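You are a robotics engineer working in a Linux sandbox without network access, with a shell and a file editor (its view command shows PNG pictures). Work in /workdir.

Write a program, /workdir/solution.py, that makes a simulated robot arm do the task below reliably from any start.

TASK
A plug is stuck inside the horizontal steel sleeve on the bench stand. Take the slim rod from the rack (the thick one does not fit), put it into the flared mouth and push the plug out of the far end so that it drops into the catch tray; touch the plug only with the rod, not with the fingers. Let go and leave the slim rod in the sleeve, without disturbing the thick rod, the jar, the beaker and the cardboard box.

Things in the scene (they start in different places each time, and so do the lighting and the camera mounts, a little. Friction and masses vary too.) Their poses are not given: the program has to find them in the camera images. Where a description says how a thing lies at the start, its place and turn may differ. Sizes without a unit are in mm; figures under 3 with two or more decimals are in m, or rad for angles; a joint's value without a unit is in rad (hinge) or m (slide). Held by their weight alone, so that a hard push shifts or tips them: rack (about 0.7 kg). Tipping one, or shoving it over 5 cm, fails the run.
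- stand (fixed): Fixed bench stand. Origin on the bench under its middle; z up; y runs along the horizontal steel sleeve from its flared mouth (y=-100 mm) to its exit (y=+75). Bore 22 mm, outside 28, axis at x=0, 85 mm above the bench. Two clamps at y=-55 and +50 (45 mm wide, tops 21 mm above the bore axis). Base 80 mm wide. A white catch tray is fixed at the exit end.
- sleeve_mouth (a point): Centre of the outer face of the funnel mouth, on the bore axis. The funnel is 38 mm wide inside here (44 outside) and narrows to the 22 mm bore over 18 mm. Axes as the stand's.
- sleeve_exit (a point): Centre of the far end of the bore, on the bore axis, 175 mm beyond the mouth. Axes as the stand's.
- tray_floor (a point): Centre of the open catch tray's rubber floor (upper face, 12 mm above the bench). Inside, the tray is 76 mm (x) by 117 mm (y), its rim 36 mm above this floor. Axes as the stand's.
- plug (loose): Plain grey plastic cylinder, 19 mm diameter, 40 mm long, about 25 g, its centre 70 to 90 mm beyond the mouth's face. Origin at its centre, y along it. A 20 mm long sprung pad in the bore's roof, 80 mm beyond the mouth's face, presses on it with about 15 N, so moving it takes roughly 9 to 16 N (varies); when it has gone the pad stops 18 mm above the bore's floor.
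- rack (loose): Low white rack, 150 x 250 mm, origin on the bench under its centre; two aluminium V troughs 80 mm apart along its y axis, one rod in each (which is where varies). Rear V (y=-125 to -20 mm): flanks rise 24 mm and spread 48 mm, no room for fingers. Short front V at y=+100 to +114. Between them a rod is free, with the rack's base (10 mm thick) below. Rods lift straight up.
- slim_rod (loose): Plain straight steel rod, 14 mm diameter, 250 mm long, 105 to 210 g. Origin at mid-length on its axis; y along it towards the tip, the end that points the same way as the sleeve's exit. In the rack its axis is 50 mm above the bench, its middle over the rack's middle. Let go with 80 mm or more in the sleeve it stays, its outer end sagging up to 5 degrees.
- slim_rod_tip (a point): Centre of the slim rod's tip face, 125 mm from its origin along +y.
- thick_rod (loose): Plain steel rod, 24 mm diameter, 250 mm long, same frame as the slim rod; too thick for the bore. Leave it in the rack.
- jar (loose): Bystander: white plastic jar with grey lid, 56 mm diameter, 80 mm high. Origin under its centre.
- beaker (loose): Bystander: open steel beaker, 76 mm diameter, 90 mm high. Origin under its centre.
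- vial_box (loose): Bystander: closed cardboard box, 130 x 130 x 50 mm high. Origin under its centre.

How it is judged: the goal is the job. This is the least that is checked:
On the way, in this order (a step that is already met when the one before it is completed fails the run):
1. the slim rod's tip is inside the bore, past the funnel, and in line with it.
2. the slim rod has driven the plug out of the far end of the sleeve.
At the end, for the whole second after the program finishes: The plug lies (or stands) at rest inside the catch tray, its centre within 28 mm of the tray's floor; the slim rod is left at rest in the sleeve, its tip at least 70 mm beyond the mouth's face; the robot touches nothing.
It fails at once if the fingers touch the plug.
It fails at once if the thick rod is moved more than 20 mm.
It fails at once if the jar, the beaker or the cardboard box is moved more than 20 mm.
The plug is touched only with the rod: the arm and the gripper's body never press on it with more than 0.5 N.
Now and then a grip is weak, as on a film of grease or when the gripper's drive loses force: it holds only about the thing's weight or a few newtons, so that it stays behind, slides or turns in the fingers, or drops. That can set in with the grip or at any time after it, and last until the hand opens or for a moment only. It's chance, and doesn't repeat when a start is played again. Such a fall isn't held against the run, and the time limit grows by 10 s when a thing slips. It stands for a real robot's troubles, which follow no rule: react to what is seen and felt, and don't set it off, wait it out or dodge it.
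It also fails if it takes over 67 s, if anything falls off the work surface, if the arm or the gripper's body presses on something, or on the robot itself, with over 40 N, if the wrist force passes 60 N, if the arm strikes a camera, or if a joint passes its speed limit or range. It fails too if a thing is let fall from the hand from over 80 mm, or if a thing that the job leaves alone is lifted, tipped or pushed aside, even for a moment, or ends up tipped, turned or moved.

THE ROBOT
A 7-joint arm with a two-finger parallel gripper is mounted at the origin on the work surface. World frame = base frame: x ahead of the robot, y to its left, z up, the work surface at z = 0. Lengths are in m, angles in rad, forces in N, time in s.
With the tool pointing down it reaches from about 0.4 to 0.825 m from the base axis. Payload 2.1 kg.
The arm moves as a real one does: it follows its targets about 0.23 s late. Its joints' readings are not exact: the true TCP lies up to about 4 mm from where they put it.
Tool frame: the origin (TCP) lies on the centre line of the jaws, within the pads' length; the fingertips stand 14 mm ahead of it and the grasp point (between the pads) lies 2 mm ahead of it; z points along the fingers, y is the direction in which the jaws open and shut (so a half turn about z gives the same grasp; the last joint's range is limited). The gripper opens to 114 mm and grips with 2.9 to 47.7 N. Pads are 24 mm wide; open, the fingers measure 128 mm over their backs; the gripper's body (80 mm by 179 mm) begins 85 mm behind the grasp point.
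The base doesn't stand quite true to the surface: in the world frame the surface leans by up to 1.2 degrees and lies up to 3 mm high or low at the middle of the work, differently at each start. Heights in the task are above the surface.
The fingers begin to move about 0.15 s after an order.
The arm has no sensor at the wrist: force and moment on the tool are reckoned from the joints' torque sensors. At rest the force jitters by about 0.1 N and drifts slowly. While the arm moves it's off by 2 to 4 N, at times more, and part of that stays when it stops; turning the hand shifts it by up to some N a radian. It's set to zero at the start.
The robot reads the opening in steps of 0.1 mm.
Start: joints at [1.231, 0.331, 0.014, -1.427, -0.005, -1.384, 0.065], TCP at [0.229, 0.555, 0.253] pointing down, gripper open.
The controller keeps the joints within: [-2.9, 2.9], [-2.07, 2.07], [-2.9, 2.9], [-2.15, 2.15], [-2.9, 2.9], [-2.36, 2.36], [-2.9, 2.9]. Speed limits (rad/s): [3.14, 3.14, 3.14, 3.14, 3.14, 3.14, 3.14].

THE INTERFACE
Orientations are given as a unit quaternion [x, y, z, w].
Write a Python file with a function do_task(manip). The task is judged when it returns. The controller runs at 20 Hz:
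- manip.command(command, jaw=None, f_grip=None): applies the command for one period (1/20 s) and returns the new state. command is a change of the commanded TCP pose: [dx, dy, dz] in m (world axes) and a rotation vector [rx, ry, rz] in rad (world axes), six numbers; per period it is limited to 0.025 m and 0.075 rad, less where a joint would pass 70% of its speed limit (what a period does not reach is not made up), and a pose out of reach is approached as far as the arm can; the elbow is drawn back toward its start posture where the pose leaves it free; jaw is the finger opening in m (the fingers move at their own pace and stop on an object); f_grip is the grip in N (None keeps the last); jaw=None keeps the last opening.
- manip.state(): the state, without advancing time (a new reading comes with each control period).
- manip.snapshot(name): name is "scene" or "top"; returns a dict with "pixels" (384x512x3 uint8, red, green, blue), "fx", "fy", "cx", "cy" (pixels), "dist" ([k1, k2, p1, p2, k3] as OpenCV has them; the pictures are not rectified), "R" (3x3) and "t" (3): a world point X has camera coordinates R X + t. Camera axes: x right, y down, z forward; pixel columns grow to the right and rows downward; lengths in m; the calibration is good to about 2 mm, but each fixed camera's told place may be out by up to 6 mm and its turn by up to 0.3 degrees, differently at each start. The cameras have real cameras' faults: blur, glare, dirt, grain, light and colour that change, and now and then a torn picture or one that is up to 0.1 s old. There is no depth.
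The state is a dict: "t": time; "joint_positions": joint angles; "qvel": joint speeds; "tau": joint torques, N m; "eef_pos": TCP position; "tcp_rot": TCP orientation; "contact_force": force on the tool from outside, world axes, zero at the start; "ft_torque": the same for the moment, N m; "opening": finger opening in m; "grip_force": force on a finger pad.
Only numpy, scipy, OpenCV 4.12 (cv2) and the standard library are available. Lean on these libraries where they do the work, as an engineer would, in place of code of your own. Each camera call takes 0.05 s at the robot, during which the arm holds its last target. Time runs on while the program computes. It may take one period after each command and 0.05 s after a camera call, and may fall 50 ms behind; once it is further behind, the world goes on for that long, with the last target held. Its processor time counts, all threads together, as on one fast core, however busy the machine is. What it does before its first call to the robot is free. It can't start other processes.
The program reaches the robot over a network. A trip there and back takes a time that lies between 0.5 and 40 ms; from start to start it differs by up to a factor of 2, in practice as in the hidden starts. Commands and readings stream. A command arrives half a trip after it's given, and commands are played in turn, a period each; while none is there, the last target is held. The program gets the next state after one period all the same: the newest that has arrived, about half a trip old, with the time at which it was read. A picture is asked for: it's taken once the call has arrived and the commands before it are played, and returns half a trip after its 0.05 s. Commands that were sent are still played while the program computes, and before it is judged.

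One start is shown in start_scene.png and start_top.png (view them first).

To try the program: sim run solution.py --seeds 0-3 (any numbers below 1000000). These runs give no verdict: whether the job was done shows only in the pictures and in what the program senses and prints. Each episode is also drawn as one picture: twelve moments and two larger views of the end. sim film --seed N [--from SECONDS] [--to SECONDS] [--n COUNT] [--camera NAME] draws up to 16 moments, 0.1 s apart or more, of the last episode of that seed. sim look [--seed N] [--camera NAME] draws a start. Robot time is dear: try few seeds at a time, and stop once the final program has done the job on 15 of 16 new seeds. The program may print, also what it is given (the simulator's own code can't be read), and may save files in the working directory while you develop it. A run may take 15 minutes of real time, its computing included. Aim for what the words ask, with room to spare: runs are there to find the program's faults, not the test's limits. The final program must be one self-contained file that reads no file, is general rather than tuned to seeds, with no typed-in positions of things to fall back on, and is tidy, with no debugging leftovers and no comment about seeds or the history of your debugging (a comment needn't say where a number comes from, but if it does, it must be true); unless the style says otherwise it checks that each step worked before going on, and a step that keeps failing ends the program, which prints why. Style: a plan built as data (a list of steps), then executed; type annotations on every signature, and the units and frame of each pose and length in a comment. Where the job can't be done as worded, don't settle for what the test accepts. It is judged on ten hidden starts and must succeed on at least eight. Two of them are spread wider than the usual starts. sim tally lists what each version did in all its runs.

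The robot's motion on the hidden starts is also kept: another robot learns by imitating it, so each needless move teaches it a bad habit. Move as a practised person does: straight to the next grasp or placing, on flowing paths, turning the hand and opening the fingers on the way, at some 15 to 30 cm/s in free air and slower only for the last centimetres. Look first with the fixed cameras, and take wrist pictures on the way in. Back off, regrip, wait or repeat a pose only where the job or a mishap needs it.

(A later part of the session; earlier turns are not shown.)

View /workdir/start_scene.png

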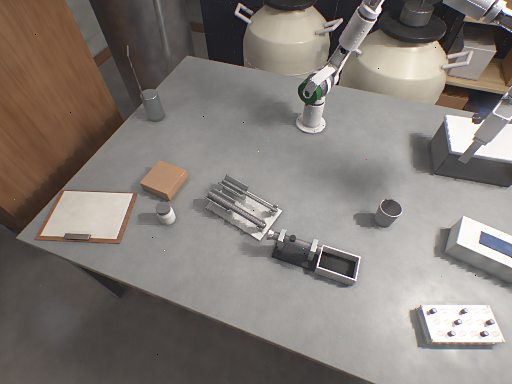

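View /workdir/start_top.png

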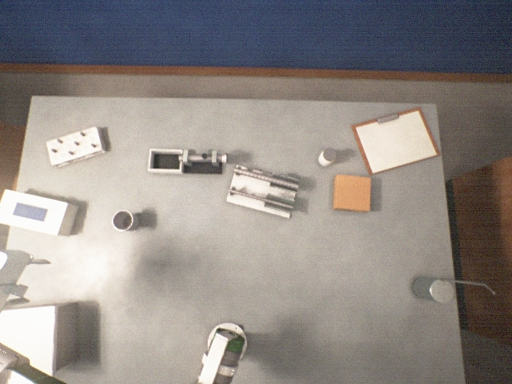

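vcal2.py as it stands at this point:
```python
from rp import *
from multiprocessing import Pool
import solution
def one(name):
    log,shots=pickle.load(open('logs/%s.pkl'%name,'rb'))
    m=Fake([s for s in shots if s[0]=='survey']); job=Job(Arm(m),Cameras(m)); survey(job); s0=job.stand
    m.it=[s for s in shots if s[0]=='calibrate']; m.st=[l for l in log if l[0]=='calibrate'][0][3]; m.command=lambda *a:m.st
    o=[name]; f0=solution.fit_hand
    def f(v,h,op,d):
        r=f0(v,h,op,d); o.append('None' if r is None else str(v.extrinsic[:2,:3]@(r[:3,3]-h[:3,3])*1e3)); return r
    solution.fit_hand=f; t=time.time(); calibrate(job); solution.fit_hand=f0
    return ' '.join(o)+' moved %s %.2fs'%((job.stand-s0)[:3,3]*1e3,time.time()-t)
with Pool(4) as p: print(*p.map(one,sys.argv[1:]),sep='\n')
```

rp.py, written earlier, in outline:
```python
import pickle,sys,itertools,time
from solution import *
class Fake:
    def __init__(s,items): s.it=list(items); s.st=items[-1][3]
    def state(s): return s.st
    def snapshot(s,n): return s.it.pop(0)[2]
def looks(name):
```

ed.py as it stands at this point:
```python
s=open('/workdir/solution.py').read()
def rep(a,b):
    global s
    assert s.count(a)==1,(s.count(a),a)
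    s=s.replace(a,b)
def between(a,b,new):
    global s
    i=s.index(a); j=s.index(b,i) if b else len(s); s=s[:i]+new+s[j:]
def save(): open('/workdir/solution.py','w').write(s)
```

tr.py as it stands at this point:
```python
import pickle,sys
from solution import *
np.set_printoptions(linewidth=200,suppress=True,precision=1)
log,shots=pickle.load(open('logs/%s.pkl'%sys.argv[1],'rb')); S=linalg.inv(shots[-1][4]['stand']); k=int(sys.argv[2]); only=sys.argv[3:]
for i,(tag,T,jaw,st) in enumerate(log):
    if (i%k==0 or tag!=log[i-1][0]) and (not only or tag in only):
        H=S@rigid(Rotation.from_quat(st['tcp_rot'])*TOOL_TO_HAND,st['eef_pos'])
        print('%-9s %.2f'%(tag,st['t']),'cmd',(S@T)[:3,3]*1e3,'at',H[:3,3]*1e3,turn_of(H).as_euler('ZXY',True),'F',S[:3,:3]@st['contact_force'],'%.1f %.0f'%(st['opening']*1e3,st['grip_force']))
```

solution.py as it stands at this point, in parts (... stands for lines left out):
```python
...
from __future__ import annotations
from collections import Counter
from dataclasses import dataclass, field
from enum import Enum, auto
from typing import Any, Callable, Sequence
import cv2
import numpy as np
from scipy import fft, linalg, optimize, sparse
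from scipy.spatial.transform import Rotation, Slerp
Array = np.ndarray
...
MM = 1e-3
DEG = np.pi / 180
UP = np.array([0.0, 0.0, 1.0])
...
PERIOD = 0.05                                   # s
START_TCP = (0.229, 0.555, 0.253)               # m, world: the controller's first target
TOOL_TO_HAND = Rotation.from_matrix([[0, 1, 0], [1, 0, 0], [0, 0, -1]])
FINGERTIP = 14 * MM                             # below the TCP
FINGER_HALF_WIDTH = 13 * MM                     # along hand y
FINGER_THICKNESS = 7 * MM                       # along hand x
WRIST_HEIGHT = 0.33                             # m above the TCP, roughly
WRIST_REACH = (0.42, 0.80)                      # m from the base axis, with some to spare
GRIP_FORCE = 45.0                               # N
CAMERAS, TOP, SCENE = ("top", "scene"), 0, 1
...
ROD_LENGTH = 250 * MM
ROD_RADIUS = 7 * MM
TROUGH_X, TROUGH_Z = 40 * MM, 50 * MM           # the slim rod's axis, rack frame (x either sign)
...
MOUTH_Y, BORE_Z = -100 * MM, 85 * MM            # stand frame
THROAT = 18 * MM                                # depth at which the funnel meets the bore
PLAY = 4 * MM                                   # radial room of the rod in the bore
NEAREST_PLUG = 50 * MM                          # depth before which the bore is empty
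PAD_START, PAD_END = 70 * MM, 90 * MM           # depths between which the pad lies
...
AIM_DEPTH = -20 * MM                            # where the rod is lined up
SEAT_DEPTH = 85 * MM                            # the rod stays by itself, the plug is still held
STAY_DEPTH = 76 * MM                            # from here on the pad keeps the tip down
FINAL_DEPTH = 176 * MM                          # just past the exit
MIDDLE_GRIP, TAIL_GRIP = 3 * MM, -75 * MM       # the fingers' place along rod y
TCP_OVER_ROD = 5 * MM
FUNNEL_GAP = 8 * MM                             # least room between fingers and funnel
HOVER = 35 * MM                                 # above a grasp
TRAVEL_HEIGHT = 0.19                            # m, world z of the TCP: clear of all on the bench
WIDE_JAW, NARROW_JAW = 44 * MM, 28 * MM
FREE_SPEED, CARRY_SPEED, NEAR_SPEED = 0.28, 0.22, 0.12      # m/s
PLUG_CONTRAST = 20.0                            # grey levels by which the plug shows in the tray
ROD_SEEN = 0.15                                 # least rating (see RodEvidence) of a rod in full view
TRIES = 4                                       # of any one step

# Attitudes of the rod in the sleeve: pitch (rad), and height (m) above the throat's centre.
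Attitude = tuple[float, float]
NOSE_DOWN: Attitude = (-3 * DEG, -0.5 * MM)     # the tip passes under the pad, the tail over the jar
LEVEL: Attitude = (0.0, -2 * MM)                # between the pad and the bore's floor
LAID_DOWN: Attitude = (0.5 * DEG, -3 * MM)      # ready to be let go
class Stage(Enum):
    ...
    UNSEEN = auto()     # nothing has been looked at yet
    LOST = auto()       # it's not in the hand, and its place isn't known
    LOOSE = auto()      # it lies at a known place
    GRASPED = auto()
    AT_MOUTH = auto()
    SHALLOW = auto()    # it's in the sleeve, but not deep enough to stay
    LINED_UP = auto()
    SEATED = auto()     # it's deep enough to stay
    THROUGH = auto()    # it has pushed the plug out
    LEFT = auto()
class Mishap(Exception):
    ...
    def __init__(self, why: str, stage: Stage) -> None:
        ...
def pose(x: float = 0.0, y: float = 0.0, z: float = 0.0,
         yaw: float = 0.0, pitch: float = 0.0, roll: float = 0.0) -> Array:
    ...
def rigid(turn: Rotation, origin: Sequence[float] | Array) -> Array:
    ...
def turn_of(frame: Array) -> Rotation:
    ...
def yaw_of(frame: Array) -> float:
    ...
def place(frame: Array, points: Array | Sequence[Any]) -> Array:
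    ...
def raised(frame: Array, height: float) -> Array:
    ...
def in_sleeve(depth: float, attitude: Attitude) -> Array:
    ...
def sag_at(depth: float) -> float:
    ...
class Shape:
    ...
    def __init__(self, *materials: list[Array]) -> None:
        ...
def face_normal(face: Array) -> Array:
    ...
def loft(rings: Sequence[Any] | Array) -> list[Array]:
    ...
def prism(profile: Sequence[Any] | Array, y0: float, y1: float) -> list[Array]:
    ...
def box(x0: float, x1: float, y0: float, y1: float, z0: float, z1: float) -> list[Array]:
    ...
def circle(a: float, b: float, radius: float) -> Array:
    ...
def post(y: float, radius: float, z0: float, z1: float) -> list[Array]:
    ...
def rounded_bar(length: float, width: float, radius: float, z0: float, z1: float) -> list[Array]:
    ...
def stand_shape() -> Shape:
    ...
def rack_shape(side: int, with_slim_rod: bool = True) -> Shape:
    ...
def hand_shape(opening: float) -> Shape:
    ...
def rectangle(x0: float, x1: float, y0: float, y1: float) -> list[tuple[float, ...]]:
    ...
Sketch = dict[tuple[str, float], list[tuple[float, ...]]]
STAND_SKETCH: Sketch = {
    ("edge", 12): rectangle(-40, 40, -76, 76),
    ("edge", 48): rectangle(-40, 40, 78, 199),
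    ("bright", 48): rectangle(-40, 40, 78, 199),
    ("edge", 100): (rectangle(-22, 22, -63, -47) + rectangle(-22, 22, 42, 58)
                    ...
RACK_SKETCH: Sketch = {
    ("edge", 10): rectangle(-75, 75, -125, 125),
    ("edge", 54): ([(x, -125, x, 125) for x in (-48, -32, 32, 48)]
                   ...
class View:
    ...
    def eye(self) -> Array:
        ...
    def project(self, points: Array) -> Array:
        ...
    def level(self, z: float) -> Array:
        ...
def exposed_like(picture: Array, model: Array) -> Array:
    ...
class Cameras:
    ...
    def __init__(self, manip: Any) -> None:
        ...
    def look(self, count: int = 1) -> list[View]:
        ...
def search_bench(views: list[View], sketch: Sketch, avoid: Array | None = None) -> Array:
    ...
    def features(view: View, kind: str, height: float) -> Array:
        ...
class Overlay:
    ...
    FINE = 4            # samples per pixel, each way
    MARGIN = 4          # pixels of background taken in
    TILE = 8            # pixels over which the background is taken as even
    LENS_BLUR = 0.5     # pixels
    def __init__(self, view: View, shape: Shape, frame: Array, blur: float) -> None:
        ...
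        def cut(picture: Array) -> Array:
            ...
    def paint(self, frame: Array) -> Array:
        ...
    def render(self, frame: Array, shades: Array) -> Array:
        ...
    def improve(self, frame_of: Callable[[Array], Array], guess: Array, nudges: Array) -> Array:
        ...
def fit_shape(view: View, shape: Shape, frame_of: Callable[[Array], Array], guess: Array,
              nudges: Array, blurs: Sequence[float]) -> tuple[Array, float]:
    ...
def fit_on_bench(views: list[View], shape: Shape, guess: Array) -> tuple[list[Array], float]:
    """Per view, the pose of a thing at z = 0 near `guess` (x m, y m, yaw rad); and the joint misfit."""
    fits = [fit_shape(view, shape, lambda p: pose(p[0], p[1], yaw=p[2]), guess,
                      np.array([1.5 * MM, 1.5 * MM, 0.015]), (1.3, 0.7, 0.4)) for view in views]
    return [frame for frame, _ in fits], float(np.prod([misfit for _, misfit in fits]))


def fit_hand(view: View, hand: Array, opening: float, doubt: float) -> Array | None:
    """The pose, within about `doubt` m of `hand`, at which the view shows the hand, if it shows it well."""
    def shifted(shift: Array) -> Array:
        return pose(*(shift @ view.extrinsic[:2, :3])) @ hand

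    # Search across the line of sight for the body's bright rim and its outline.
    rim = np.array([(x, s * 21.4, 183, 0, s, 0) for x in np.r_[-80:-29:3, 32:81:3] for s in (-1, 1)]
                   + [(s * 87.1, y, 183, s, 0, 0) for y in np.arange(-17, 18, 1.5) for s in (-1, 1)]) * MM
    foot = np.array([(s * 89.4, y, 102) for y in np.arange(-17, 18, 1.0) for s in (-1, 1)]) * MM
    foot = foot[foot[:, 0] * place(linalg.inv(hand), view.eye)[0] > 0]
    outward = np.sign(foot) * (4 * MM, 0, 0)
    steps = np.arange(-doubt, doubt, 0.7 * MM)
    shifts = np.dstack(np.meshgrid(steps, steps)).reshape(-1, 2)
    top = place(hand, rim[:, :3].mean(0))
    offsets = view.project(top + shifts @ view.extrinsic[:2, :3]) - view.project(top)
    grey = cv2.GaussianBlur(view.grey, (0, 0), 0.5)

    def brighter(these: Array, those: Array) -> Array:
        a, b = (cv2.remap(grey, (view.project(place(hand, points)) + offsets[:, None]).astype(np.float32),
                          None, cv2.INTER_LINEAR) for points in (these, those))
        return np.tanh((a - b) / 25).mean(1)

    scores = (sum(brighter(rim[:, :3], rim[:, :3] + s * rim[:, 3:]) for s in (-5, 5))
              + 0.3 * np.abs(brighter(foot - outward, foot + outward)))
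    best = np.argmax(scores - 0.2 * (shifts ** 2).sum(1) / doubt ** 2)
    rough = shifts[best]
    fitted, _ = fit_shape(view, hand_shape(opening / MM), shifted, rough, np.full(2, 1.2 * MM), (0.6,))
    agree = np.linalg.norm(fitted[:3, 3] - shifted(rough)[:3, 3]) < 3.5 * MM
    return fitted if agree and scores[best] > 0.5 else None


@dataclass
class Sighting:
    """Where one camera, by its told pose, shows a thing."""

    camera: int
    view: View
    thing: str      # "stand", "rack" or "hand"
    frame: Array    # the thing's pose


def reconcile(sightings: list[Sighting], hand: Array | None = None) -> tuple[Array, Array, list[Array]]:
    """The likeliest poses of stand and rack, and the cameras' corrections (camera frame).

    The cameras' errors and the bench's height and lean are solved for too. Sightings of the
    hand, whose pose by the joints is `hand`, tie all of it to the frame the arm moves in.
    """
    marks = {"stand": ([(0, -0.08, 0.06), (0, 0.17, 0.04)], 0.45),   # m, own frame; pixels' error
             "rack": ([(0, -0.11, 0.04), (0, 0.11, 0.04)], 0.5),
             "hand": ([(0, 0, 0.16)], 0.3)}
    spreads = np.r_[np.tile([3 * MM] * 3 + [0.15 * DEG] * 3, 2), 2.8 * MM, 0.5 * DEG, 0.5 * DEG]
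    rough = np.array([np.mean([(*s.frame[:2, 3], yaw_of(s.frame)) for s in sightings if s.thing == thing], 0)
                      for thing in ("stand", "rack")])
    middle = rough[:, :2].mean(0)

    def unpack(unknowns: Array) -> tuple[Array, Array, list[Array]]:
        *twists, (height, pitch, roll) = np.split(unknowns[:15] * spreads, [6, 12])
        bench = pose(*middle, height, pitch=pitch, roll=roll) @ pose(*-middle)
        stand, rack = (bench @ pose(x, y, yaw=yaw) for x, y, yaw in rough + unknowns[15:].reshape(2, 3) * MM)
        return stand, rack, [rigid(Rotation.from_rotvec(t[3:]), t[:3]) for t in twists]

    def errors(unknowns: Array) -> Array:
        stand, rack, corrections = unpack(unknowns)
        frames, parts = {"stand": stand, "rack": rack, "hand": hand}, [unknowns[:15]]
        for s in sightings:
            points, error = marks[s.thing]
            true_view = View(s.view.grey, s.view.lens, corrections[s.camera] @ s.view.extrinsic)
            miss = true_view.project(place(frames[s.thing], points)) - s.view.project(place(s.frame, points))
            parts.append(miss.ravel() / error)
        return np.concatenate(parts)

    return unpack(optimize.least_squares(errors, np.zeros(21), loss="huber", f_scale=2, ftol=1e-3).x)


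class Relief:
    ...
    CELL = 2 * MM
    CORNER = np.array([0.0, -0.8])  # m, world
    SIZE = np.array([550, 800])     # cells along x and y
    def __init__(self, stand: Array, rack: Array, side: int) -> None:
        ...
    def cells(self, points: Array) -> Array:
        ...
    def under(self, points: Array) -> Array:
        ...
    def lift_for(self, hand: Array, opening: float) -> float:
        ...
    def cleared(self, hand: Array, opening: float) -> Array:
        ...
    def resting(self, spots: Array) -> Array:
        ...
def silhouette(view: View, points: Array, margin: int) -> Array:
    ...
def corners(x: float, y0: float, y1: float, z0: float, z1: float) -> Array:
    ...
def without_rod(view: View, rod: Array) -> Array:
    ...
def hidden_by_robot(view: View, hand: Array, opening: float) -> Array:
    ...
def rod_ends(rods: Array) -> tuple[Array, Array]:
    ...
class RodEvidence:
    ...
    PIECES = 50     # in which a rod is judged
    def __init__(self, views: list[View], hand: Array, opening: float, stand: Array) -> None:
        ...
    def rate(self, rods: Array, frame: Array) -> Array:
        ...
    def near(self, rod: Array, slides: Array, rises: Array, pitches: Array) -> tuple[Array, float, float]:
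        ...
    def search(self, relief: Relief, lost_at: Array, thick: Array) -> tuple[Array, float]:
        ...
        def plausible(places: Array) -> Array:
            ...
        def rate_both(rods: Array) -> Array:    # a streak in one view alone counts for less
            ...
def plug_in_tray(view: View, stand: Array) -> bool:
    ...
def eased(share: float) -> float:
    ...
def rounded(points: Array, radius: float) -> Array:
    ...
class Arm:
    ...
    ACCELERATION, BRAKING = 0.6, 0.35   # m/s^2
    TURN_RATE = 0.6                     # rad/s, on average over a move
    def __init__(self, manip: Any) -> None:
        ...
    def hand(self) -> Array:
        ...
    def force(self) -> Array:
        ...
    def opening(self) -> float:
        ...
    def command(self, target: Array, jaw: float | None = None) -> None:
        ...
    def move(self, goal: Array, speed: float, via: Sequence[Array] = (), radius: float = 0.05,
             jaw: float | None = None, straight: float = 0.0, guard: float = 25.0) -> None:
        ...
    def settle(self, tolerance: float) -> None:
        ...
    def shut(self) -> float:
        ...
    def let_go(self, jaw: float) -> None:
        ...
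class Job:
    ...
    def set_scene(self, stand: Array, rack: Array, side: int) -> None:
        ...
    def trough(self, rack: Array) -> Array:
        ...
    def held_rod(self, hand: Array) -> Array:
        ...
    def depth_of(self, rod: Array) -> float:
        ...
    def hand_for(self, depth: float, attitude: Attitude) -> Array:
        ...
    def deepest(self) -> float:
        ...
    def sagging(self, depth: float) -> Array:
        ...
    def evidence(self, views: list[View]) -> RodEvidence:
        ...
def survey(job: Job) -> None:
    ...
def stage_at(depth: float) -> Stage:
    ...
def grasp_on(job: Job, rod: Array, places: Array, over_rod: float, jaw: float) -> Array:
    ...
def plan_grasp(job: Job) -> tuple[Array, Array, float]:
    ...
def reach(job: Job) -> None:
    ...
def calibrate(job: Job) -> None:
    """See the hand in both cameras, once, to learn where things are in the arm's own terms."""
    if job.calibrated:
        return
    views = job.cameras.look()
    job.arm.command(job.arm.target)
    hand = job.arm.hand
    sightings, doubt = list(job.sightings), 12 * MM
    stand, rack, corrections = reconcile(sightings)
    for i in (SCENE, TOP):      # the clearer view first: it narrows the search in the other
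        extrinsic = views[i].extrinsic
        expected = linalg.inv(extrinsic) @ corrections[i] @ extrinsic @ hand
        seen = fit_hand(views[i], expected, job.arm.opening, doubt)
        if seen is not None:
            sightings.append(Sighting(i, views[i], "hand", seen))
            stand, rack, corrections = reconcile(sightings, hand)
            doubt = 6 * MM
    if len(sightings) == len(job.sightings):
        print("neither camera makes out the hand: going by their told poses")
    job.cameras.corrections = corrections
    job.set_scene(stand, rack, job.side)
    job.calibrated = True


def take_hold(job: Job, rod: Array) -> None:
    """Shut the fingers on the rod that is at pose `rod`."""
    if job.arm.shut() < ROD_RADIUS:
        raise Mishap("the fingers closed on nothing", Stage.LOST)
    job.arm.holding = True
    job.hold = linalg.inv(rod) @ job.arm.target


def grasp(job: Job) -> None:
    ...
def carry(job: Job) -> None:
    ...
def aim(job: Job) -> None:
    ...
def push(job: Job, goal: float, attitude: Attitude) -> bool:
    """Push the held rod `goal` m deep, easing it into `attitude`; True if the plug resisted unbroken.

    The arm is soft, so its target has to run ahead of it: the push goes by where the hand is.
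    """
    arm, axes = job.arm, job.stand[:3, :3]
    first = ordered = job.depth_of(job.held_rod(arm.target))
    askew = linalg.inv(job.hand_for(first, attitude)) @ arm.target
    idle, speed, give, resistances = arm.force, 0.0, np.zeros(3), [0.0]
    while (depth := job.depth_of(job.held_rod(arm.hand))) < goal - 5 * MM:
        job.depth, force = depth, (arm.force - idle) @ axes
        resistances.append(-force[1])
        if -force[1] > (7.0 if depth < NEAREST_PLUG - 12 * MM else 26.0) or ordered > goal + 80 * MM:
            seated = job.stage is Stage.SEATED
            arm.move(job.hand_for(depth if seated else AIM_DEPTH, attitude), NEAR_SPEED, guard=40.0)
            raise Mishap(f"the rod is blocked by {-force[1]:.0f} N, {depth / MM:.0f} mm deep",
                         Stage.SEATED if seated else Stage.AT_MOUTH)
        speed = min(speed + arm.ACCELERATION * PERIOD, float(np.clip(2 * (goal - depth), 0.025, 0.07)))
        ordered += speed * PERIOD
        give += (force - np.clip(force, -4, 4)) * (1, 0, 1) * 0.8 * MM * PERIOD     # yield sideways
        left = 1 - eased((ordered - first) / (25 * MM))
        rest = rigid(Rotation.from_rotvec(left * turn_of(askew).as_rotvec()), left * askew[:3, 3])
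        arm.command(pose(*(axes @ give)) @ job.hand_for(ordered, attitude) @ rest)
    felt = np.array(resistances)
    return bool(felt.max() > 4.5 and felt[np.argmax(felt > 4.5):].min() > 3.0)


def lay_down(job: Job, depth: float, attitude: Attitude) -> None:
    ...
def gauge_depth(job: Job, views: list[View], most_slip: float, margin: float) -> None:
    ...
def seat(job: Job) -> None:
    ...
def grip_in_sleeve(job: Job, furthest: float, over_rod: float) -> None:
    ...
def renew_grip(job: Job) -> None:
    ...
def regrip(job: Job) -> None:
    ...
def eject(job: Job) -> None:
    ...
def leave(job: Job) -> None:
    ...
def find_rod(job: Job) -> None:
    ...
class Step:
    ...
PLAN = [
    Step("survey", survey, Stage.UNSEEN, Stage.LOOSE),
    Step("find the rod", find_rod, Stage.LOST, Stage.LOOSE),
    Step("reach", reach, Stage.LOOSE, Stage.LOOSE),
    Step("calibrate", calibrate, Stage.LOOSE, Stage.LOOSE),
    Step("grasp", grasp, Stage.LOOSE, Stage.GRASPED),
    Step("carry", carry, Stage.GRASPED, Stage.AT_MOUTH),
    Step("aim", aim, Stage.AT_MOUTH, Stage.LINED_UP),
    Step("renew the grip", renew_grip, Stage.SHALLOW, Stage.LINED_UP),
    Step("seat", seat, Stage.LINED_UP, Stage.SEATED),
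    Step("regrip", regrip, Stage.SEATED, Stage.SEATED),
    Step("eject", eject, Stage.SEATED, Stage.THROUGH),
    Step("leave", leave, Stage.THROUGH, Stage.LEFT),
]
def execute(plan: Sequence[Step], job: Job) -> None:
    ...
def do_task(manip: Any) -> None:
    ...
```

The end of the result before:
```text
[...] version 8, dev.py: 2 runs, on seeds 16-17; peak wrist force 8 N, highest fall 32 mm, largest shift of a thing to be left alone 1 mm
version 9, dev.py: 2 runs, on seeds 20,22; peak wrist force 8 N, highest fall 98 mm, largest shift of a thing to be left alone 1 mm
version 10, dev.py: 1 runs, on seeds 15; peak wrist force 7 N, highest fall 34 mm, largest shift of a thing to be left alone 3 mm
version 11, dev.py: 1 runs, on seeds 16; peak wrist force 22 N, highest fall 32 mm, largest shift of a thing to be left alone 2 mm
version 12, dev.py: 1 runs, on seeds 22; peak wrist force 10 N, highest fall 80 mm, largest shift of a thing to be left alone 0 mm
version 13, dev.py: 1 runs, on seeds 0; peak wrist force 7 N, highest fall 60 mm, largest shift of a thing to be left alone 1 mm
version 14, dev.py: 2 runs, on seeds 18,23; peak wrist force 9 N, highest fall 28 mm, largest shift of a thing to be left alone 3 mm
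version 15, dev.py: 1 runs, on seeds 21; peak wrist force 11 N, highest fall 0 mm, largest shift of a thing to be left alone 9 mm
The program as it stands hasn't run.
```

```bash
cd /workdir && sed -n 786,806p solution.py; echo ......; sed -n 1098,1243p solution.py
```

```bash
cd /workdir && export OMP_NUM_THREADS=1 OPENBLAS_NUM_THREADS=1; python3 vcal2.py r005 r006 r007 r008 r009 r010 r011 r012 r013 r014 a015 b016 b017 c000 c020 c022 d018 d023 e021; python3 tr.py b016 3 regrip eject leave | tail -45
```

```text
        turn = turn / max(1.0, np.linalg.norm(turn) / 0.06)
        self.state = self.manip.command(np.r_[shift, turn], jaw, GRIP_FORCE)
        self.target = rigid(Rotation.from_rotvec(turn) * turn_of(self.target), self.target[:3, 3] + shift)
        if self.holding and self.opening < 0.7 * ROD_RADIUS:
            self.holding = False
            raise Mishap("the rod has left the fingers", Stage.LOST)

    def move(self, goal: Array, speed: float, via: Sequence[Array] = (), radius: float = 0.05,
             jaw: float | None = None, straight: float = 0.0, guard: float = 25.0) -> None:
        """Flow to `goal` past the world points `via` (m), turning after the first `straight` m.

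        Stops where it is if the force on the hand changes by more than `guard` (N).
        """
        curve = rounded(np.array([self.target[:3, 3], *via, goal[:3, 3]]), radius)
        arc = np.r_[0, np.cumsum(np.linalg.norm(np.diff(curve, axis=0), axis=1) + 1e-9)]
        run = np.linspace(0, arc[-1], 400)
        speeds = np.minimum(speed, np.sqrt(2 * np.minimum(self.ACCELERATION * run, self.BRAKING * run[::-1])))
        times = np.r_[0, np.cumsum(2 * np.diff(run) / (speeds[1:] + speeds[:-1]))]
        turns = Slerp([0, 1], Rotation.concatenate([turn_of(self.target), turn_of(goal)]))
        angle = (turns(1) * turns(0).inv()).magnitude()
        turn_from = np.interp(min(straight, 0.7 * arc[-1]), run, times) / times[-1]
......
def grip_in_sleeve(job: Job, furthest: float, over_rod: float) -> None:
    """Let go, and grip the sagging rod at `furthest` (m, rod y) or as near that as there is room.

    The TCP comes `over_rod` m above the rod's axis.
    """
    arm = job.arm
    arm.let_go(NARROW_JAW)
    rod = job.sagging(job.depth)
    nearest = ROD_LENGTH / 2 - job.depth - FINGER_HALF_WIDTH - FUNNEL_GAP - 15 * MM
    goal = grasp_on(job, rod, np.arange(furthest, max(nearest, furthest + MM), 5 * MM), over_rod, NARROW_JAW)
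    if arm.target[2, 3] > job.stand[2, 3] + BORE_Z + HOVER:     # coming from a look
        via = [np.r_[goal[:2, 3], arm.target[2, 3]]]
    else:
        ends = place(linalg.inv(rod), [arm.target[:3, 3], goal[:3, 3]])[:, 1]
        via = [job.relief.cleared(rod @ pose(0, y, over_rod), NARROW_JAW)[:3, 3] for y in np.linspace(*ends, 4)[1:-1]]
    arm.move(goal, 0.15, via, guard=9.0)
    arm.settle(8 * MM)
    take_hold(job, rod)


def renew_grip(job: Job) -> None:
    """After a slip, take a fresh grip with which the rod can be seated."""
    arm = job.arm
    if arm.holding:     # dropped this shallow the rod would slide out, so it is lowered until it hangs
        arm.move(job.relief.cleared(job.sagging(job.depth) @ job.hold, NARROW_JAW), NEAR_SPEED / 3, guard=9.0)
        arm.settle(2 * MM)
    grip_in_sleeve(job, MIDDLE_GRIP - 10 * MM, 0.0)
    arm.move(job.hand_for(job.depth, NOSE_DOWN), NEAR_SPEED)


def regrip(job: Job) -> None:
    """Take the seated rod by its tail."""
    grip_in_sleeve(job, TAIL_GRIP, TCP_OVER_ROD)


def eject(job: Job) -> None:
    """Push the plug out, and see that it lies in the tray."""
    before, goal = job.depth, min(FINAL_DEPTH, job.deepest())
    push(job, goal, LEVEL)
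    lay_down(job, goal - 1 * MM, LEVEL)
    for _ in range(2):
        views = job.cameras.look()
        if plug_in_tray(views[SCENE], job.stand):   # the arm hides the tray from the top camera
            return
    gauge_depth(job, views, goal - before + 10 * MM, 0.0)
    if job.depth < FINAL_DEPTH - 10 * MM:
        raise Mishap(f"the plug isn't out: the rod is only {job.depth / MM:.0f} mm deep", stage_at(job.depth))
    print("the rod is through, but the plug can't be made out in the tray")


def leave(job: Job) -> None:
    """Let go and lift the hand clear."""
    arm = job.arm
    arm.let_go(WIDE_JAW)
    arm.move(raised(arm.target, 0.06), CARRY_SPEED)
    arm.settle(10 * MM)
    if arm.opening < NARROW_JAW:
        raise Mishap("the fingers haven't opened", Stage.THROUGH)


def find_rod(job: Job) -> None:
    """Lift the hand out of the way and look where the rod has got to."""
    arm, trough = job.arm, job.trough(job.rack)
    above = np.r_[arm.target[:2, 3], TRAVEL_HEIGHT]
    if arm.target[2, 3] < TRAVEL_HEIGHT - 10 * MM:
        job.lost_at = above[:2]
    in_bore = job.depth > SEAT_DEPTH + 10 * MM
    stayed = np.linalg.norm(job.lost_at - trough[:2, 3]) < 25 * MM and job.failures.total() == 1
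    swing = 0.0 if job.depth > STAY_DEPTH or stayed else 25 * DEG     # about the base, to clear the top camera's view
    goal = pose(*place(pose(yaw=swing), np.r_[job.lost_at, TRAVEL_HEIGHT]), yaw=yaw_of(job.stand))
    arm.move(goal, CARRY_SPEED, [above], jaw=NARROW_JAW, straight=HOVER)
    arm.settle(5 * MM)
    evidence = job.evidence(job.cameras.look(3))

    depths = np.arange(30, 181, 2) * MM
    sagging = [(*rod[:3, 3], yaw_of(rod), np.arcsin(rod[2, 1])) for rod in map(job.sagging, depths)]
    bore_ratings = evidence.rate(np.array(sagging), np.eye(4)).sum(0)
    slide, trough_rating, lead = evidence.near(trough, np.arange(-60, 61, 3) * MM, np.zeros(1), np.zeros(1))
    fallen, rating = (trough, 0.0) if in_bore else evidence.search(job.relief, job.lost_at, job.rack @ pose(-job.side * TROUGH_X))
    print("FIND", bore_ratings.max(), depths[bore_ratings.argmax()], trough_rating, rating, fallen[:3, 3], yaw_of(fallen))
    if in_bore or (job.depth > 0 and bore_ratings.max() > max(rating / 2, ROD_SEEN / 2)):
        job.depth = float(depths[bore_ratings.argmax()])
        job.stage = stage_at(job.depth)
        return
    job.depth = 0.0
    if trough_rating > max(rating - 0.1, ROD_SEEN):
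        job.rod = trough @ slide if lead > 0.02 else None
    elif rating > ROD_SEEN and not stayed:
        job.rod = fallen @ pose(yaw=0.0 if fallen[:3, 1] @ job.stand[:3, 1] > 0 else np.pi)
    else:
        raise Mishap("the rod isn't to be seen from here", Stage.LOST)


# ---------------------------------------------------------------------------------------------
# The plan


@dataclass(frozen=True)
class Step:
    """Done when things stand at `before`; unless it says otherwise it leaves them at `after`."""

    name: str
    action: Callable[[Job], None]
    before: Stage
    after: Stage


PLAN = [
    Step("survey", survey, Stage.UNSEEN, Stage.LOOSE),
    Step("find the rod", find_rod, Stage.LOST, Stage.LOOSE),
    Step("reach", reach, Stage.LOOSE, Stage.LOOSE),
    Step("calibrate", calibrate, Stage.LOOSE, Stage.LOOSE),
    Step("grasp", grasp, Stage.LOOSE, Stage.GRASPED),
    Step("carry", carry, Stage.GRASPED, Stage.AT_MOUTH),
    Step("aim", aim, Stage.AT_MOUTH, Stage.LINED_UP),
    Step("renew the grip", renew_grip, Stage.SHALLOW, Stage.LINED_UP),
    Step("seat", seat, Stage.LINED_UP, Stage.SEATED),
    Step("regrip", regrip, Stage.SEATED, Stage.SEATED),
    Step("eject", eject, Stage.SEATED, Stage.THROUGH),
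    Step("leave", leave, Stage.THROUGH, Stage.LEFT),
]


def execute(plan: Sequence[Step], job: Job) -> None:
    """Run the steps that apply, in order; after a mishap, start over from how things then stand."""
    while job.stage is not Stage.LEFT:
        for step in plan:
            if step.before is not job.stage:
                continue
            try:
                step.action(job)
            except Mishap as mishap:
                job.stage = mishap.stage
                job.failures[step.name] += 1
                print(f"{step.name}: {mishap}")
                if job.failures[step.name] == TRIES:
                    print(f"giving up: '{step.name}' has failed {TRIES} times")
                    return
                break
            if job.stage is step.before:
                job.stage = step.after
    print("done")


def do_task(manip: Any) -> None:
    execute(PLAN, Job(Arm(manip), Cameras(manip)))
```

```text
r005 [ 0.4 -4.6] [-0.5 -0.8] moved [ 3.1  0.8 -1.7] 0.62s
r006 [-1.9 -5. ] [-2.3 -2. ] moved [ 2.   2.1 -2.8] 0.48s
r007 [ 1.4 -4.4] [-0.4  5.1] moved [ 7.3 -0.6  1.6] 0.43s
r008 [-3.7 -5.2] [ 0.2 -3.2] moved [ 0.8  4.9 -3. ] 0.51s
r009 [ 4.6 -4.1] [-1.5 -6.7] moved [ 0.7 -3.4 -5.4] 0.44s
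r010 [ 3.5 -4. ] [-1.  -0.5] moved [ 3.7 -2.1 -1.8] 0.50s
r011 [-0.  -9.2] [-1.4 -1.1] moved [ 6.6  1.8 -3.1] 0.76s
r012 [ 1.8 -4. ] [-1.8 -3.1] moved [ 1.5 -1.2 -3.1] 0.53s
r013 [ 2.7 -4. ] [-1.7 -3.6] moved [ 1.6 -2.  -3.5] 0.45s
r014 [ 3.6 -3. ] [-4.  -1.6] moved [ 2.4 -4.  -2.4] 0.50s
a015 [ 2.6 -5.2] [-0.9 -3.2] moved [ 2.7 -1.  -3.5] 0.51s
b016 [ 0.3 -2.5] [-1.   0.5] moved [ 2.5  0.1 -0.4] 0.51s
b017 [ 3.8 -2. ] [-0.8  1.5] moved [ 3.7 -2.9  0.1] 0.53s
c000 [-1.1 -6.2] [-1.2 -2.7] moved [ 3.   2.  -3.4] 0.52s
c020 None [2.5 1.4] moved [1.2 2.2 0.4] 0.39s
c022 [ 4.6 -6.4] [ 2.1 -1.1] moved [ 5.6 -0.8 -2.1] 0.50s
d018 [ 2.2 -0.9] [ 0.3 -0.8] moved [ 0.8 -1.4 -0.7] 0.36s
d023 [-1.6 -3.3] [-1.2 -0.4] moved [ 2.1  1.7 -1.3] 0.52s
e021 [ 0.9 -3.2] [-1.7 -2.5] moved [ 1.2 -0.6 -2.5] 0.50s
regrip    17.90 cmd [   0.  -139.    86.5] at [  -1.1 -138.6   88. ] [-0.1 -0.3 -0.1] F [ 1.1 -3.  -2.3] 13.1 45
regrip    18.05 cmd [   0.  -139.    86.5] at [  -0.5 -136.8   86.9] [ 0.3  0.6 -0.1] F [ 0.4 -1.8  0.7] 16.0 0
regrip    18.20 cmd [   0.  -139.7   86.3] at [   0.4 -127.7   86.6] [0.5 1.1 0.1] F [-0.1 -0.5 -0.6] 27.2 0
regrip    18.35 cmd [   0.  -149.7   83.8] at [   0.3 -134.9   85.7] [0.5 0.9 0. ] F [ 0.9 -0.2 -0.5] 27.9 0
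regrip    18.50 cmd [   0.  -169.9   79.6] at [   0.  -146.9   83.3] [0.3 1.2 0. ] F [-0.1  1.   0.4] 28.0 0
regrip    18.65 cmd [  -0.  -191.    77.7] at [  -0.3 -168.3   80. ] [-0.   1.7  0. ] F [ 1.3 -0.1  1.4] 28.0 0
regrip    18.80 cmd [   0.  -206.6   76.5] at [  -1.2 -191.5   77.8] [-0.4  2.5  0. ] F [ 0.2 -0.5 -0.8] 28.0 0
regrip    18.95 cmd [   0.  -215.    75.8] at [  -0.6 -205.7   76.3] [-0.3  3.4 -0. ] F [-0.4  1.7  0.4] 28.0 0
regrip    19.10 cmd [   0.  -216.7   75.7] at [   0.3 -213.7   75.6] [-0.2  4.  -0.2] F [-0.2 -0.4 -0.5] 28.0 0
regrip    19.25 cmd [   0.  -216.7   75.7] at [   0.1 -215.8   75.3] [-0.1  4.3 -0.1] F [-0.3  0.1 -0.3] 19.7 0
regrip    19.40 cmd [   0.  -216.7   75.7] at [  -1.  -216.    75.3] [-0.   4.4  0.1] F [ 0.1  0.4 -0.4] 9.7 41
eject     19.45 cmd [   0.  -216.7   75.7] at [  -0.9 -216.    75.3] [-0.   4.4  0.1] F [ 0.4  0.6 -0.1] 9.7 41
eject     19.55 cmd [   0.  -212.2   76.7] at [  -0.9 -216.    75.2] [-0.   4.4  0.1] F [ 0.4  0.2 -0.1] 9.7 41
eject     19.70 cmd [  -0.  -201.8   83.8] at [  -0.9 -215.8   75.7] [-0.2  3.4  0.3] F [ 0.7 -1.2 -0.7] 9.7 41
eject     19.85 cmd [   0.  -191.4   88. ] at [  -0.3 -212.8   81.5] [-0.3  1.1 -0. ] F [ 0.8 -5.6 -0.1] 9.7 41
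eject     20.00 cmd [  -0.  -180.9   88. ] at [   0.  -204.7   87.7] [-0.3 -0.3 -0.2] F [ 1.2 -5.9  1.7] 9.8 42
eject     20.15 cmd [   0.  -170.4   88. ] at [  -0.2 -196.7   90. ] [-0.5 -0.9 -0.3] F [-0.4 -8.   6.9] 9.8 43
eject     20.30 cmd [  -0.  -159.9   88.2] at [  -0.7 -185.    91.7] [-0.5 -0.8 -0.1] F [-0.5 -6.1  5.8] 9.8 43
eject     20.45 cmd [   0.  -149.4   88.5] at [  -0.6 -174.5   92.3] [-0.5 -0.9 -0.1] F [-0.3 -6.8  7.1] 9.8 43
eject     20.60 cmd [   0.  -138.9   89. ] at [  -0.6 -164.2   93. ] [-0.6 -0.9 -0.1] F [ 0.7 -6.6  6.6] 9.8 43
eject     20.75 cmd [   0.  -128.4   89.3] at [  -0.5 -154.    93.6] [-0.6 -0.9 -0.1] F [-1.3 -5.3  7.7] 9.8 43
eject     20.90 cmd [  -0.  -119.3   89.9] at [  -0.2 -143.4   94.3] [-0.6 -0.9 -0.2] F [-0.6 -5.8  9.1] 9.8 43
eject     21.05 cmd [   0.  -113.5   90.5] at [   0.  -133.4   94.9] [-0.4 -0.8 -0.2] F [-1.3 -5.5  9. ] 9.8 43
eject     21.20 cmd [  -0.  -109.7   91.1] at [   0.3 -125.8   95.5] [-0.4 -0.8 -0.2] F [-1.3 -5.   9.6] 9.8 40
eject     21.35 cmd [   0.  -125.    86.9] at [   0.4 -123.4   95.8] [-0.2 -0.5 -0.2] F [-1.8 -1.6 15.5] 9.4 42
leave     21.50 cmd [   0.  -125.    86.6] at [   0.6 -123.7   96.3] [ 0.1 -0.  -0.2] F [-3.8 -0.4 21.4] 8.4 42
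leave     21.60 cmd [   0.  -125.    86.6] at [   0.6 -123.7   96.2] [ 0.2  0.1 -0.2] F [-4.3 -0.1 21.7] 8.4 42
leave     21.75 cmd [   0.  -125.    86.6] at [   1.5 -119.6   90.7] [-0.5  0.8 -0.4] F [ 0.7  0.4 -0.9] 22.9 0
leave     21.90 cmd [   0.  -125.    93.1] at [   0.3 -118.7   88.8] [ 0.1  0.7 -0.1] F [-1.1 -0.1  0.3] 41.3 0
leave     22.05 cmd [   0.1 -125.   112.4] at [  -2.1 -123.8   90. ] [-0.1  0.7  0.3] F [-0.7 -0.5 -1.2] 43.9 0
leave     22.20 cmd [   0.1 -125.   131.4] at [  -2.3 -124.9  106.4] [-0.2  0.6  0.4] F [-0.7 -0.1  0.4] 44.0 0
leave     22.35 cmd [   0.2 -125.   142.8] at [   0.4 -125.7  125.8] [-0.2  0.5 -0.1] F [-0.  -1.1 -0.6] 44.0 0
leave     22.50 cmd [   0.2 -125.   146.6] at [   0.1 -126.1  138.5] [-0.2  0.5 -0.1] F [-0.4 -0.4 -1.4] 44.0 0
```

```bash
cd /workdir && export OMP_NUM_THREADS=1 OPENBLAS_NUM_THREADS=1; cat > vcal3.py <<'X'
from rp import *
from multiprocessing import Pool
import solution, inspect
src=inspect.getsource(fit_hand).replace("    return fitted if","    DBG.append((scores[best],rough*1e3,view,hand,fitted,opening))\n    return fitted if")
solution.DBG=[]; exec(src,solution.__dict__)
def one(name):
    solution.DBG.clear()
    log,shots=pickle.load(open('logs/%s.pkl'%name,'rb'))
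    m=Fake([s for s in shots if s[0]=='survey']); job=Job(Arm(m),Cameras(m)); survey(job); s0=job.stand
    m.it=[s for s in shots if s[0]=='calibrate']; m.st=[l for l in log if l[0]=='calibrate'][0][3]; m.command=lambda *a:m.st
    calibrate(job); txt=name; ims=[]
    for sc,rough,v,h,f,op in solution.DBG:
        txt+='  | %.2f rough %s fit %s'%(sc,rough,v.extrinsic[:2,:3]@(f[:3,3]-h[:3,3])*1e3)
        u,t=v.project(place(h,(0,0,.15))).astype(int); w=50;k=4
        im=cv2.resize(np.dstack([cv2.getRectSubPix(v.grey,(2*w,2*w),(float(u),float(t)))]*3).clip(0,255).astype(np.uint8),None,fx=k,fy=k,interpolation=cv2.INTER_CUBIC)
        for p in ((v.project(place(f,corners(89,-23.3,23.3,102,183)))-[u-w+.5,t-w+.5]+.5)*k-.5).round().astype(int): cv2.circle(im,p,2,(0,0,255),-1)
        ims.append(im)
    return txt,np.vstack(ims)
with Pool(4) as p: r=p.map(one,sys.argv[1:])
print(*[t for t,_ in r],sep='\n'); cv2.imwrite('v.png',np.hstack([i for _,i in r[:4]]))
X
python3 vcal3.py r007 r009 c020 c022 r005 r006 r008 r010 r011 r012 r013 r014 a015 b016 b017 c000 d018 d023 e021
```

View /workdir/v.png

```text
r007  | 1.33 rough [ 2.  -4.3] fit [ 1.4 -4.4]  | 0.54 rough [-1.8  2.4] fit [-0.4  5.1]
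r009  | 1.47 rough [ 5.5 -4.3] fit [ 4.6 -4.1]  | 0.64 rough [-0.4 -5.3] fit [-1.5 -6.7]
c020  | 0.60 rough [-7.8  4.1] fit [-3.7 -2.4]  | 1.10 rough [1.3 0.6] fit [2.5 1.4]
c022  | 1.48 rough [ 5.5 -6.4] fit [ 4.6 -6.4]  | 1.09 rough [ 1.  -0.4] fit [ 2.1 -1.1]
r005  | 1.37 rough [ 0.6 -5. ] fit [ 0.4 -4.6]  | 1.48 rough [-0.4 -1.1] fit [-0.5 -0.8]
r006  | 1.15 rough [-2.2 -5.7] fit [-1.9 -5. ]  | 1.10 rough [-2.5 -1.8] fit [-2.3 -2. ]
r008  | 0.72 rough [-4.3 -5.7] fit [-3.7 -5.2]  | 1.43 rough [ 1.  -2.5] fit [ 0.2 -3.2]
r010  | 1.11 rough [ 4.8 -3.6] fit [ 3.5 -4. ]  | 1.24 rough [-0.4 -1.8] fit [-1.  -0.5]
r011  | 0.90 rough [ 1.3 -9.2] fit [-0.  -9.2]  | 1.14 rough [-0.4 -0.4] fit [-1.4 -1.1]
r012  | 1.42 rough [ 2.  -4.3] fit [ 1.8 -4. ]  | 1.58 rough [-1.8 -3.2] fit [-1.8 -3.1]
r013  | 1.29 rough [ 4.1 -5. ] fit [ 2.7 -4. ]  | 1.42 rough [-1.1 -2.5] fit [-1.7 -3.6]
r014  | 1.35 rough [ 4.1 -3.6] fit [ 3.6 -3. ]  | 1.00 rough [-3.9 -2.5] fit [-4.  -1.6]
a015  | 1.50 rough [ 2.7 -5. ] fit [ 2.6 -5.2]  | 1.01 rough [-1.8 -3.9] fit [-0.9 -3.2]
b016  | 1.35 rough [ 0.6 -3.6] fit [ 0.3 -2.5]  | 1.27 rough [-0.4  0.3] fit [-1.   0.5]
b017  | 1.35 rough [ 4.1 -2.2] fit [ 3.8 -2. ]  | 1.22 rough [-0.4  1.7] fit [-0.8  1.5]
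c000  | 1.49 rough [-0.8 -7.1] fit [-1.1 -6.2]  | 1.43 rough [-1.8 -1.1] fit [-1.2 -2.7]
d018  | 0.81 rough [-0.1 -1.5] fit [ 2.2 -0.9]  | 0.81 rough [ 0.3 -1.1] fit [ 0.3 -0.8]
d023  | 1.49 rough [-0.8 -3.6] fit [-1.6 -3.3]  | 1.01 rough [-1.1 -1.1] fit [-1.2 -0.4]
e021  | 1.31 rough [ 0.6 -2.9] fit [ 0.9 -3.2]  | 0.63 rough [-0.4 -5.3] fit [-1.7 -2.5]
```

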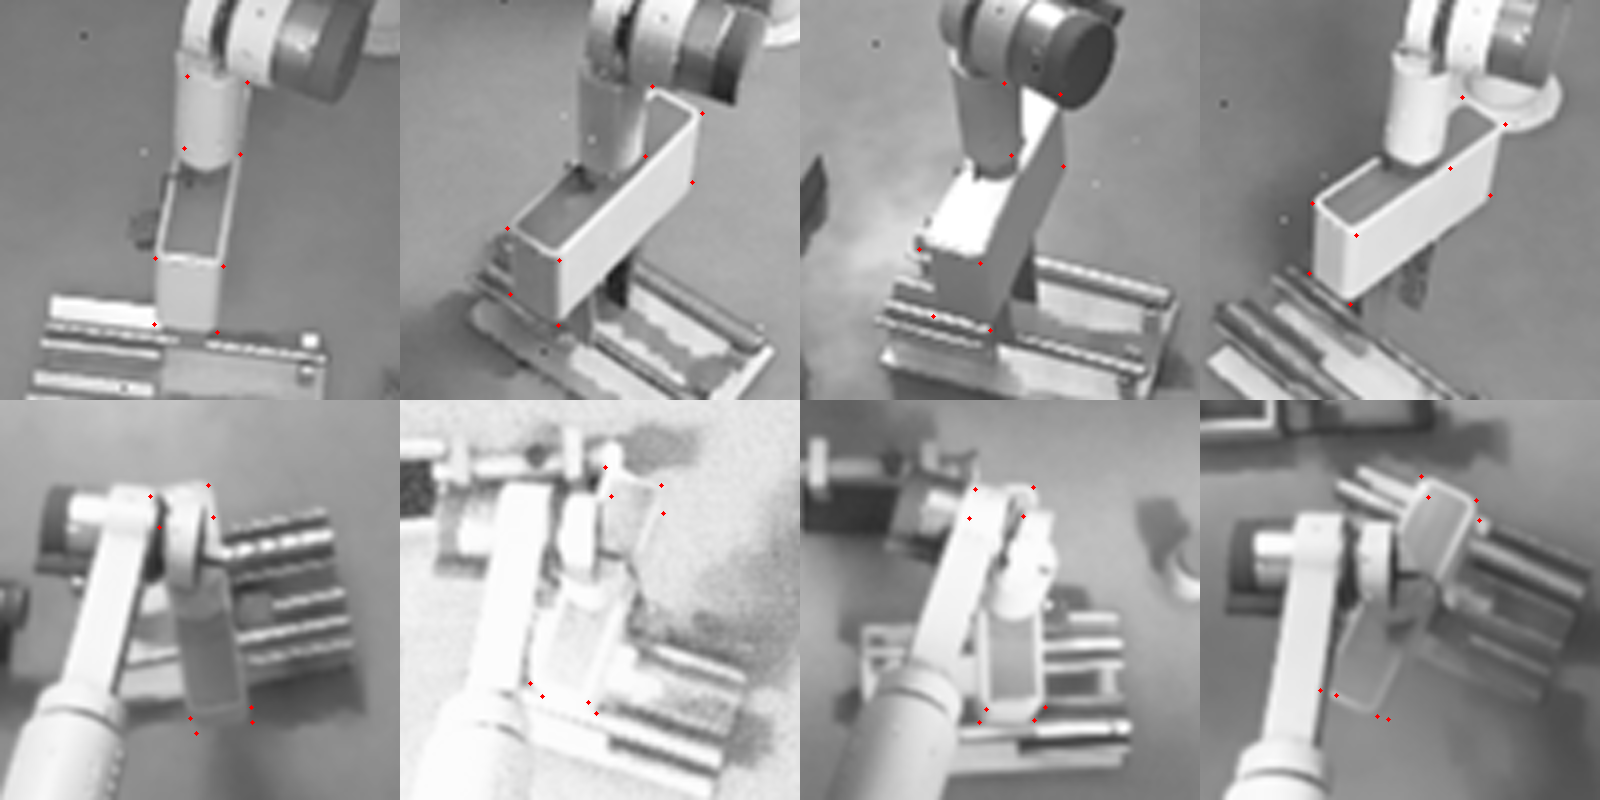

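```bash
cd /workdir && export OMP_NUM_THREADS=1 OPENBLAS_NUM_THREADS=1; cat > e.py <<'X'
from ed import *
rep('''def fit_hand(view: View, hand: Array, opening: float, doubt: float) -> Array | None:
    """The pose, within about `doubt` m of `hand`, at which the view shows the hand, if it shows it well."""
''','''def fit_hand(view: View, hand: Array, opening: float, doubt: float) -> tuple[Array, float]:
    """The pose within about `doubt` m of `hand` at which the view shows it, and how clearly (0 to 1)."""
''')
rep("    return fitted if agree and scores[best] > 0.5 else None\n","    return fitted, float(np.clip(scores[best], 0, 1)) if agree else 0.0\n")
rep('''    thing: str      # "stand", "rack" or "hand"
    frame: Array    # the thing's pose
''','''    thing: str          # "stand", "rack" or "hand"
    frame: Array        # the thing's pose
    error: float = 0.5  # pixels
''')
rep('''    marks = {"stand": ([(0, -0.08, 0.06), (0, 0.17, 0.04)], 0.45),   # m, own frame; pixels' error
             "rack": ([(0, -0.11, 0.04), (0, 0.11, 0.04)], 0.5),
             "hand": ([(0, 0, 0.16)], 0.3)}
''','''    marks = {"stand": [(0, -0.08, 0.06), (0, 0.17, 0.04)],  # m, each in its own frame
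             "rack": [(0, -0.11, 0.04), (0, 0.11, 0.04)],
             "hand": [(0, 0, 0.16)]}
''')
rep('''            points, error = marks[s.thing]
            true_view = View(s.view.grey, s.view.lens, corrections[s.camera] @ s.view.extrinsic)
            miss = true_view.project(place(frames[s.thing], points)) - s.view.project(place(s.frame, points))
            parts.append(miss.ravel() / error)
''','''            true_view = View(s.view.grey, s.view.lens, corrections[s.camera] @ s.view.extrinsic)
            expected = true_view.project(place(frames[s.thing], marks[s.thing]))
            parts.append((expected - s.view.project(place(s.frame, marks[s.thing]))).ravel() / s.error)
''')
rep('''        seen = fit_hand(views[i], expected, job.arm.opening, doubt)
        if seen is not None:
            sightings.append(Sighting(i, views[i], "hand", seen))
''','''        seen, clearness = fit_hand(views[i], expected, job.arm.opening, doubt)
        if clearness > 0.5:
            sightings.append(Sighting(i, views[i], "hand", seen, error=0.3 / clearness ** 3))
''')
rep('''    job.arm.holding = True
    job.hold = linalg.inv(rod) @ job.arm.target
''','''    job.arm.holding = True
    job.hold = linalg.inv(rod) @ job.arm.target
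    if job.arm.opening < FULL_GRIP:     # only the fingertips have it, so it lies lower than thought
        job.hold[2, 3] = max(job.hold[2, 3], FINGERTIP - 1 * MM)
''')
rep('''WIDE_JAW, NARROW_JAW = 44 * MM, 28 * MM
''','''WIDE_JAW, NARROW_JAW = 44 * MM, 28 * MM
FULL_GRIP = 12 * MM                             # least opening with the rod between the pads
''')
rep('''    felt = np.array(resistances)
''','''    job.hold = linalg.inv(job.stand @ in_sleeve(ordered, attitude)) @ arm.target    # keep the give
    felt = np.array(resistances)
''')
rep('''    print("FIND", bore_ratings.max(), depths[bore_ratings.argmax()], trough_rating, rating, fallen[:3, 3], yaw_of(fallen))
''','')
save()
X
python3 e.py; sed -i 's/o.append(.None. if r is None else str(v.extrinsic\[:2,:3\]@(r\[:3,3\]-h\[:3,3\])\*1e3))/o.append(str(v.extrinsic[:2,:3]@(r[0][:3,3]-h[:3,3])*1e3)+"%.2f"%r[1])/' vcal2.py; python3 vcal2.py r005 r006 r007 r008 r009 r010 r011 r012 r013 r014 a015 b016 b017 c000 c020 c022 d018 d023 e021
```

```text
r005 [ 0.4 -4.7]1.00 [-0.3 -1. ]1.00 moved [ 3.1  1.  -1.7] 0.79s
r006 [-1.9 -5. ]1.00 [-2.3 -2.1]1.00 moved [ 2.   2.1 -2.8] 0.69s
r007 [ 1.4 -4.3]1.00 [-0.4  5.2]0.54 moved [ 4.4 -0.  -0.9] 0.63s
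r008 [-3.7 -5.2]0.72 [ 1.6 -2.2]1.00 moved [-0.1  4.2 -1.4] 0.73s
r009 [ 4.6 -4.2]1.00 [-1.5 -6.7]0.64 moved [ 3.6 -2.9 -2.5] 0.79s
r010 [ 3.5 -4. ]1.00 [-1.  -0.5]1.00 moved [ 3.7 -2.1 -1.8] 0.70s
r011 [-0.  -9.2]0.90 [-1.3 -0.8]1.00 moved [ 6.2  1.5 -2.6] 0.62s
r012 [ 1.8 -4. ]1.00 [-1.9 -3.2]1.00 moved [ 1.5 -1.2 -3.1] 0.40s
r013 [ 2.7 -4.1]1.00 [-1.8 -3.7]1.00 moved [ 1.6 -2.  -3.5] 0.61s
r014 [ 3.6 -2.9]1.00 [-4.  -1.5]1.00 moved [ 2.4 -4.  -2.3] 0.62s
a015 [ 2.6 -5.3]1.00 [-1.  -3.3]1.00 moved [ 2.7 -1.  -3.5] 0.42s
b016 [ 0.3 -2.6]1.00 [-1.   0.4]1.00 moved [ 2.5  0.1 -0.5] 0.45s
b017 [ 3.8 -2.1]1.00 [-0.9  1.6]1.00 moved [ 3.8 -2.9  0.2] 0.74s
c000 [-1.1 -6.2]1.00 [-1. -3.]1.00 moved [ 2.9  2.1 -3.5] 0.73s
c020 [-3.7 -2.6]0.00 [2.3 1.3]1.00 moved [1.  2.1 0.3] 0.34s
c022 [ 4.6 -6.4]1.00 [ 2.2 -1.1]1.00 moved [ 5.7 -0.8 -2. ] 0.47s
d018 [ 2.2 -0.9]0.81 [-0.2 -0.8]0.81 moved [ 0.6 -1.3 -0.5] 0.62s
d023 [-1.6 -3.3]1.00 [-1.3 -0.3]1.00 moved [ 2.1  1.6 -1.2] 0.56s
e021 [ 0.8 -3.2]1.00 [-2.2 -2.5]0.63 moved [ 2.3 -0.1 -1.3] 0.68s
```

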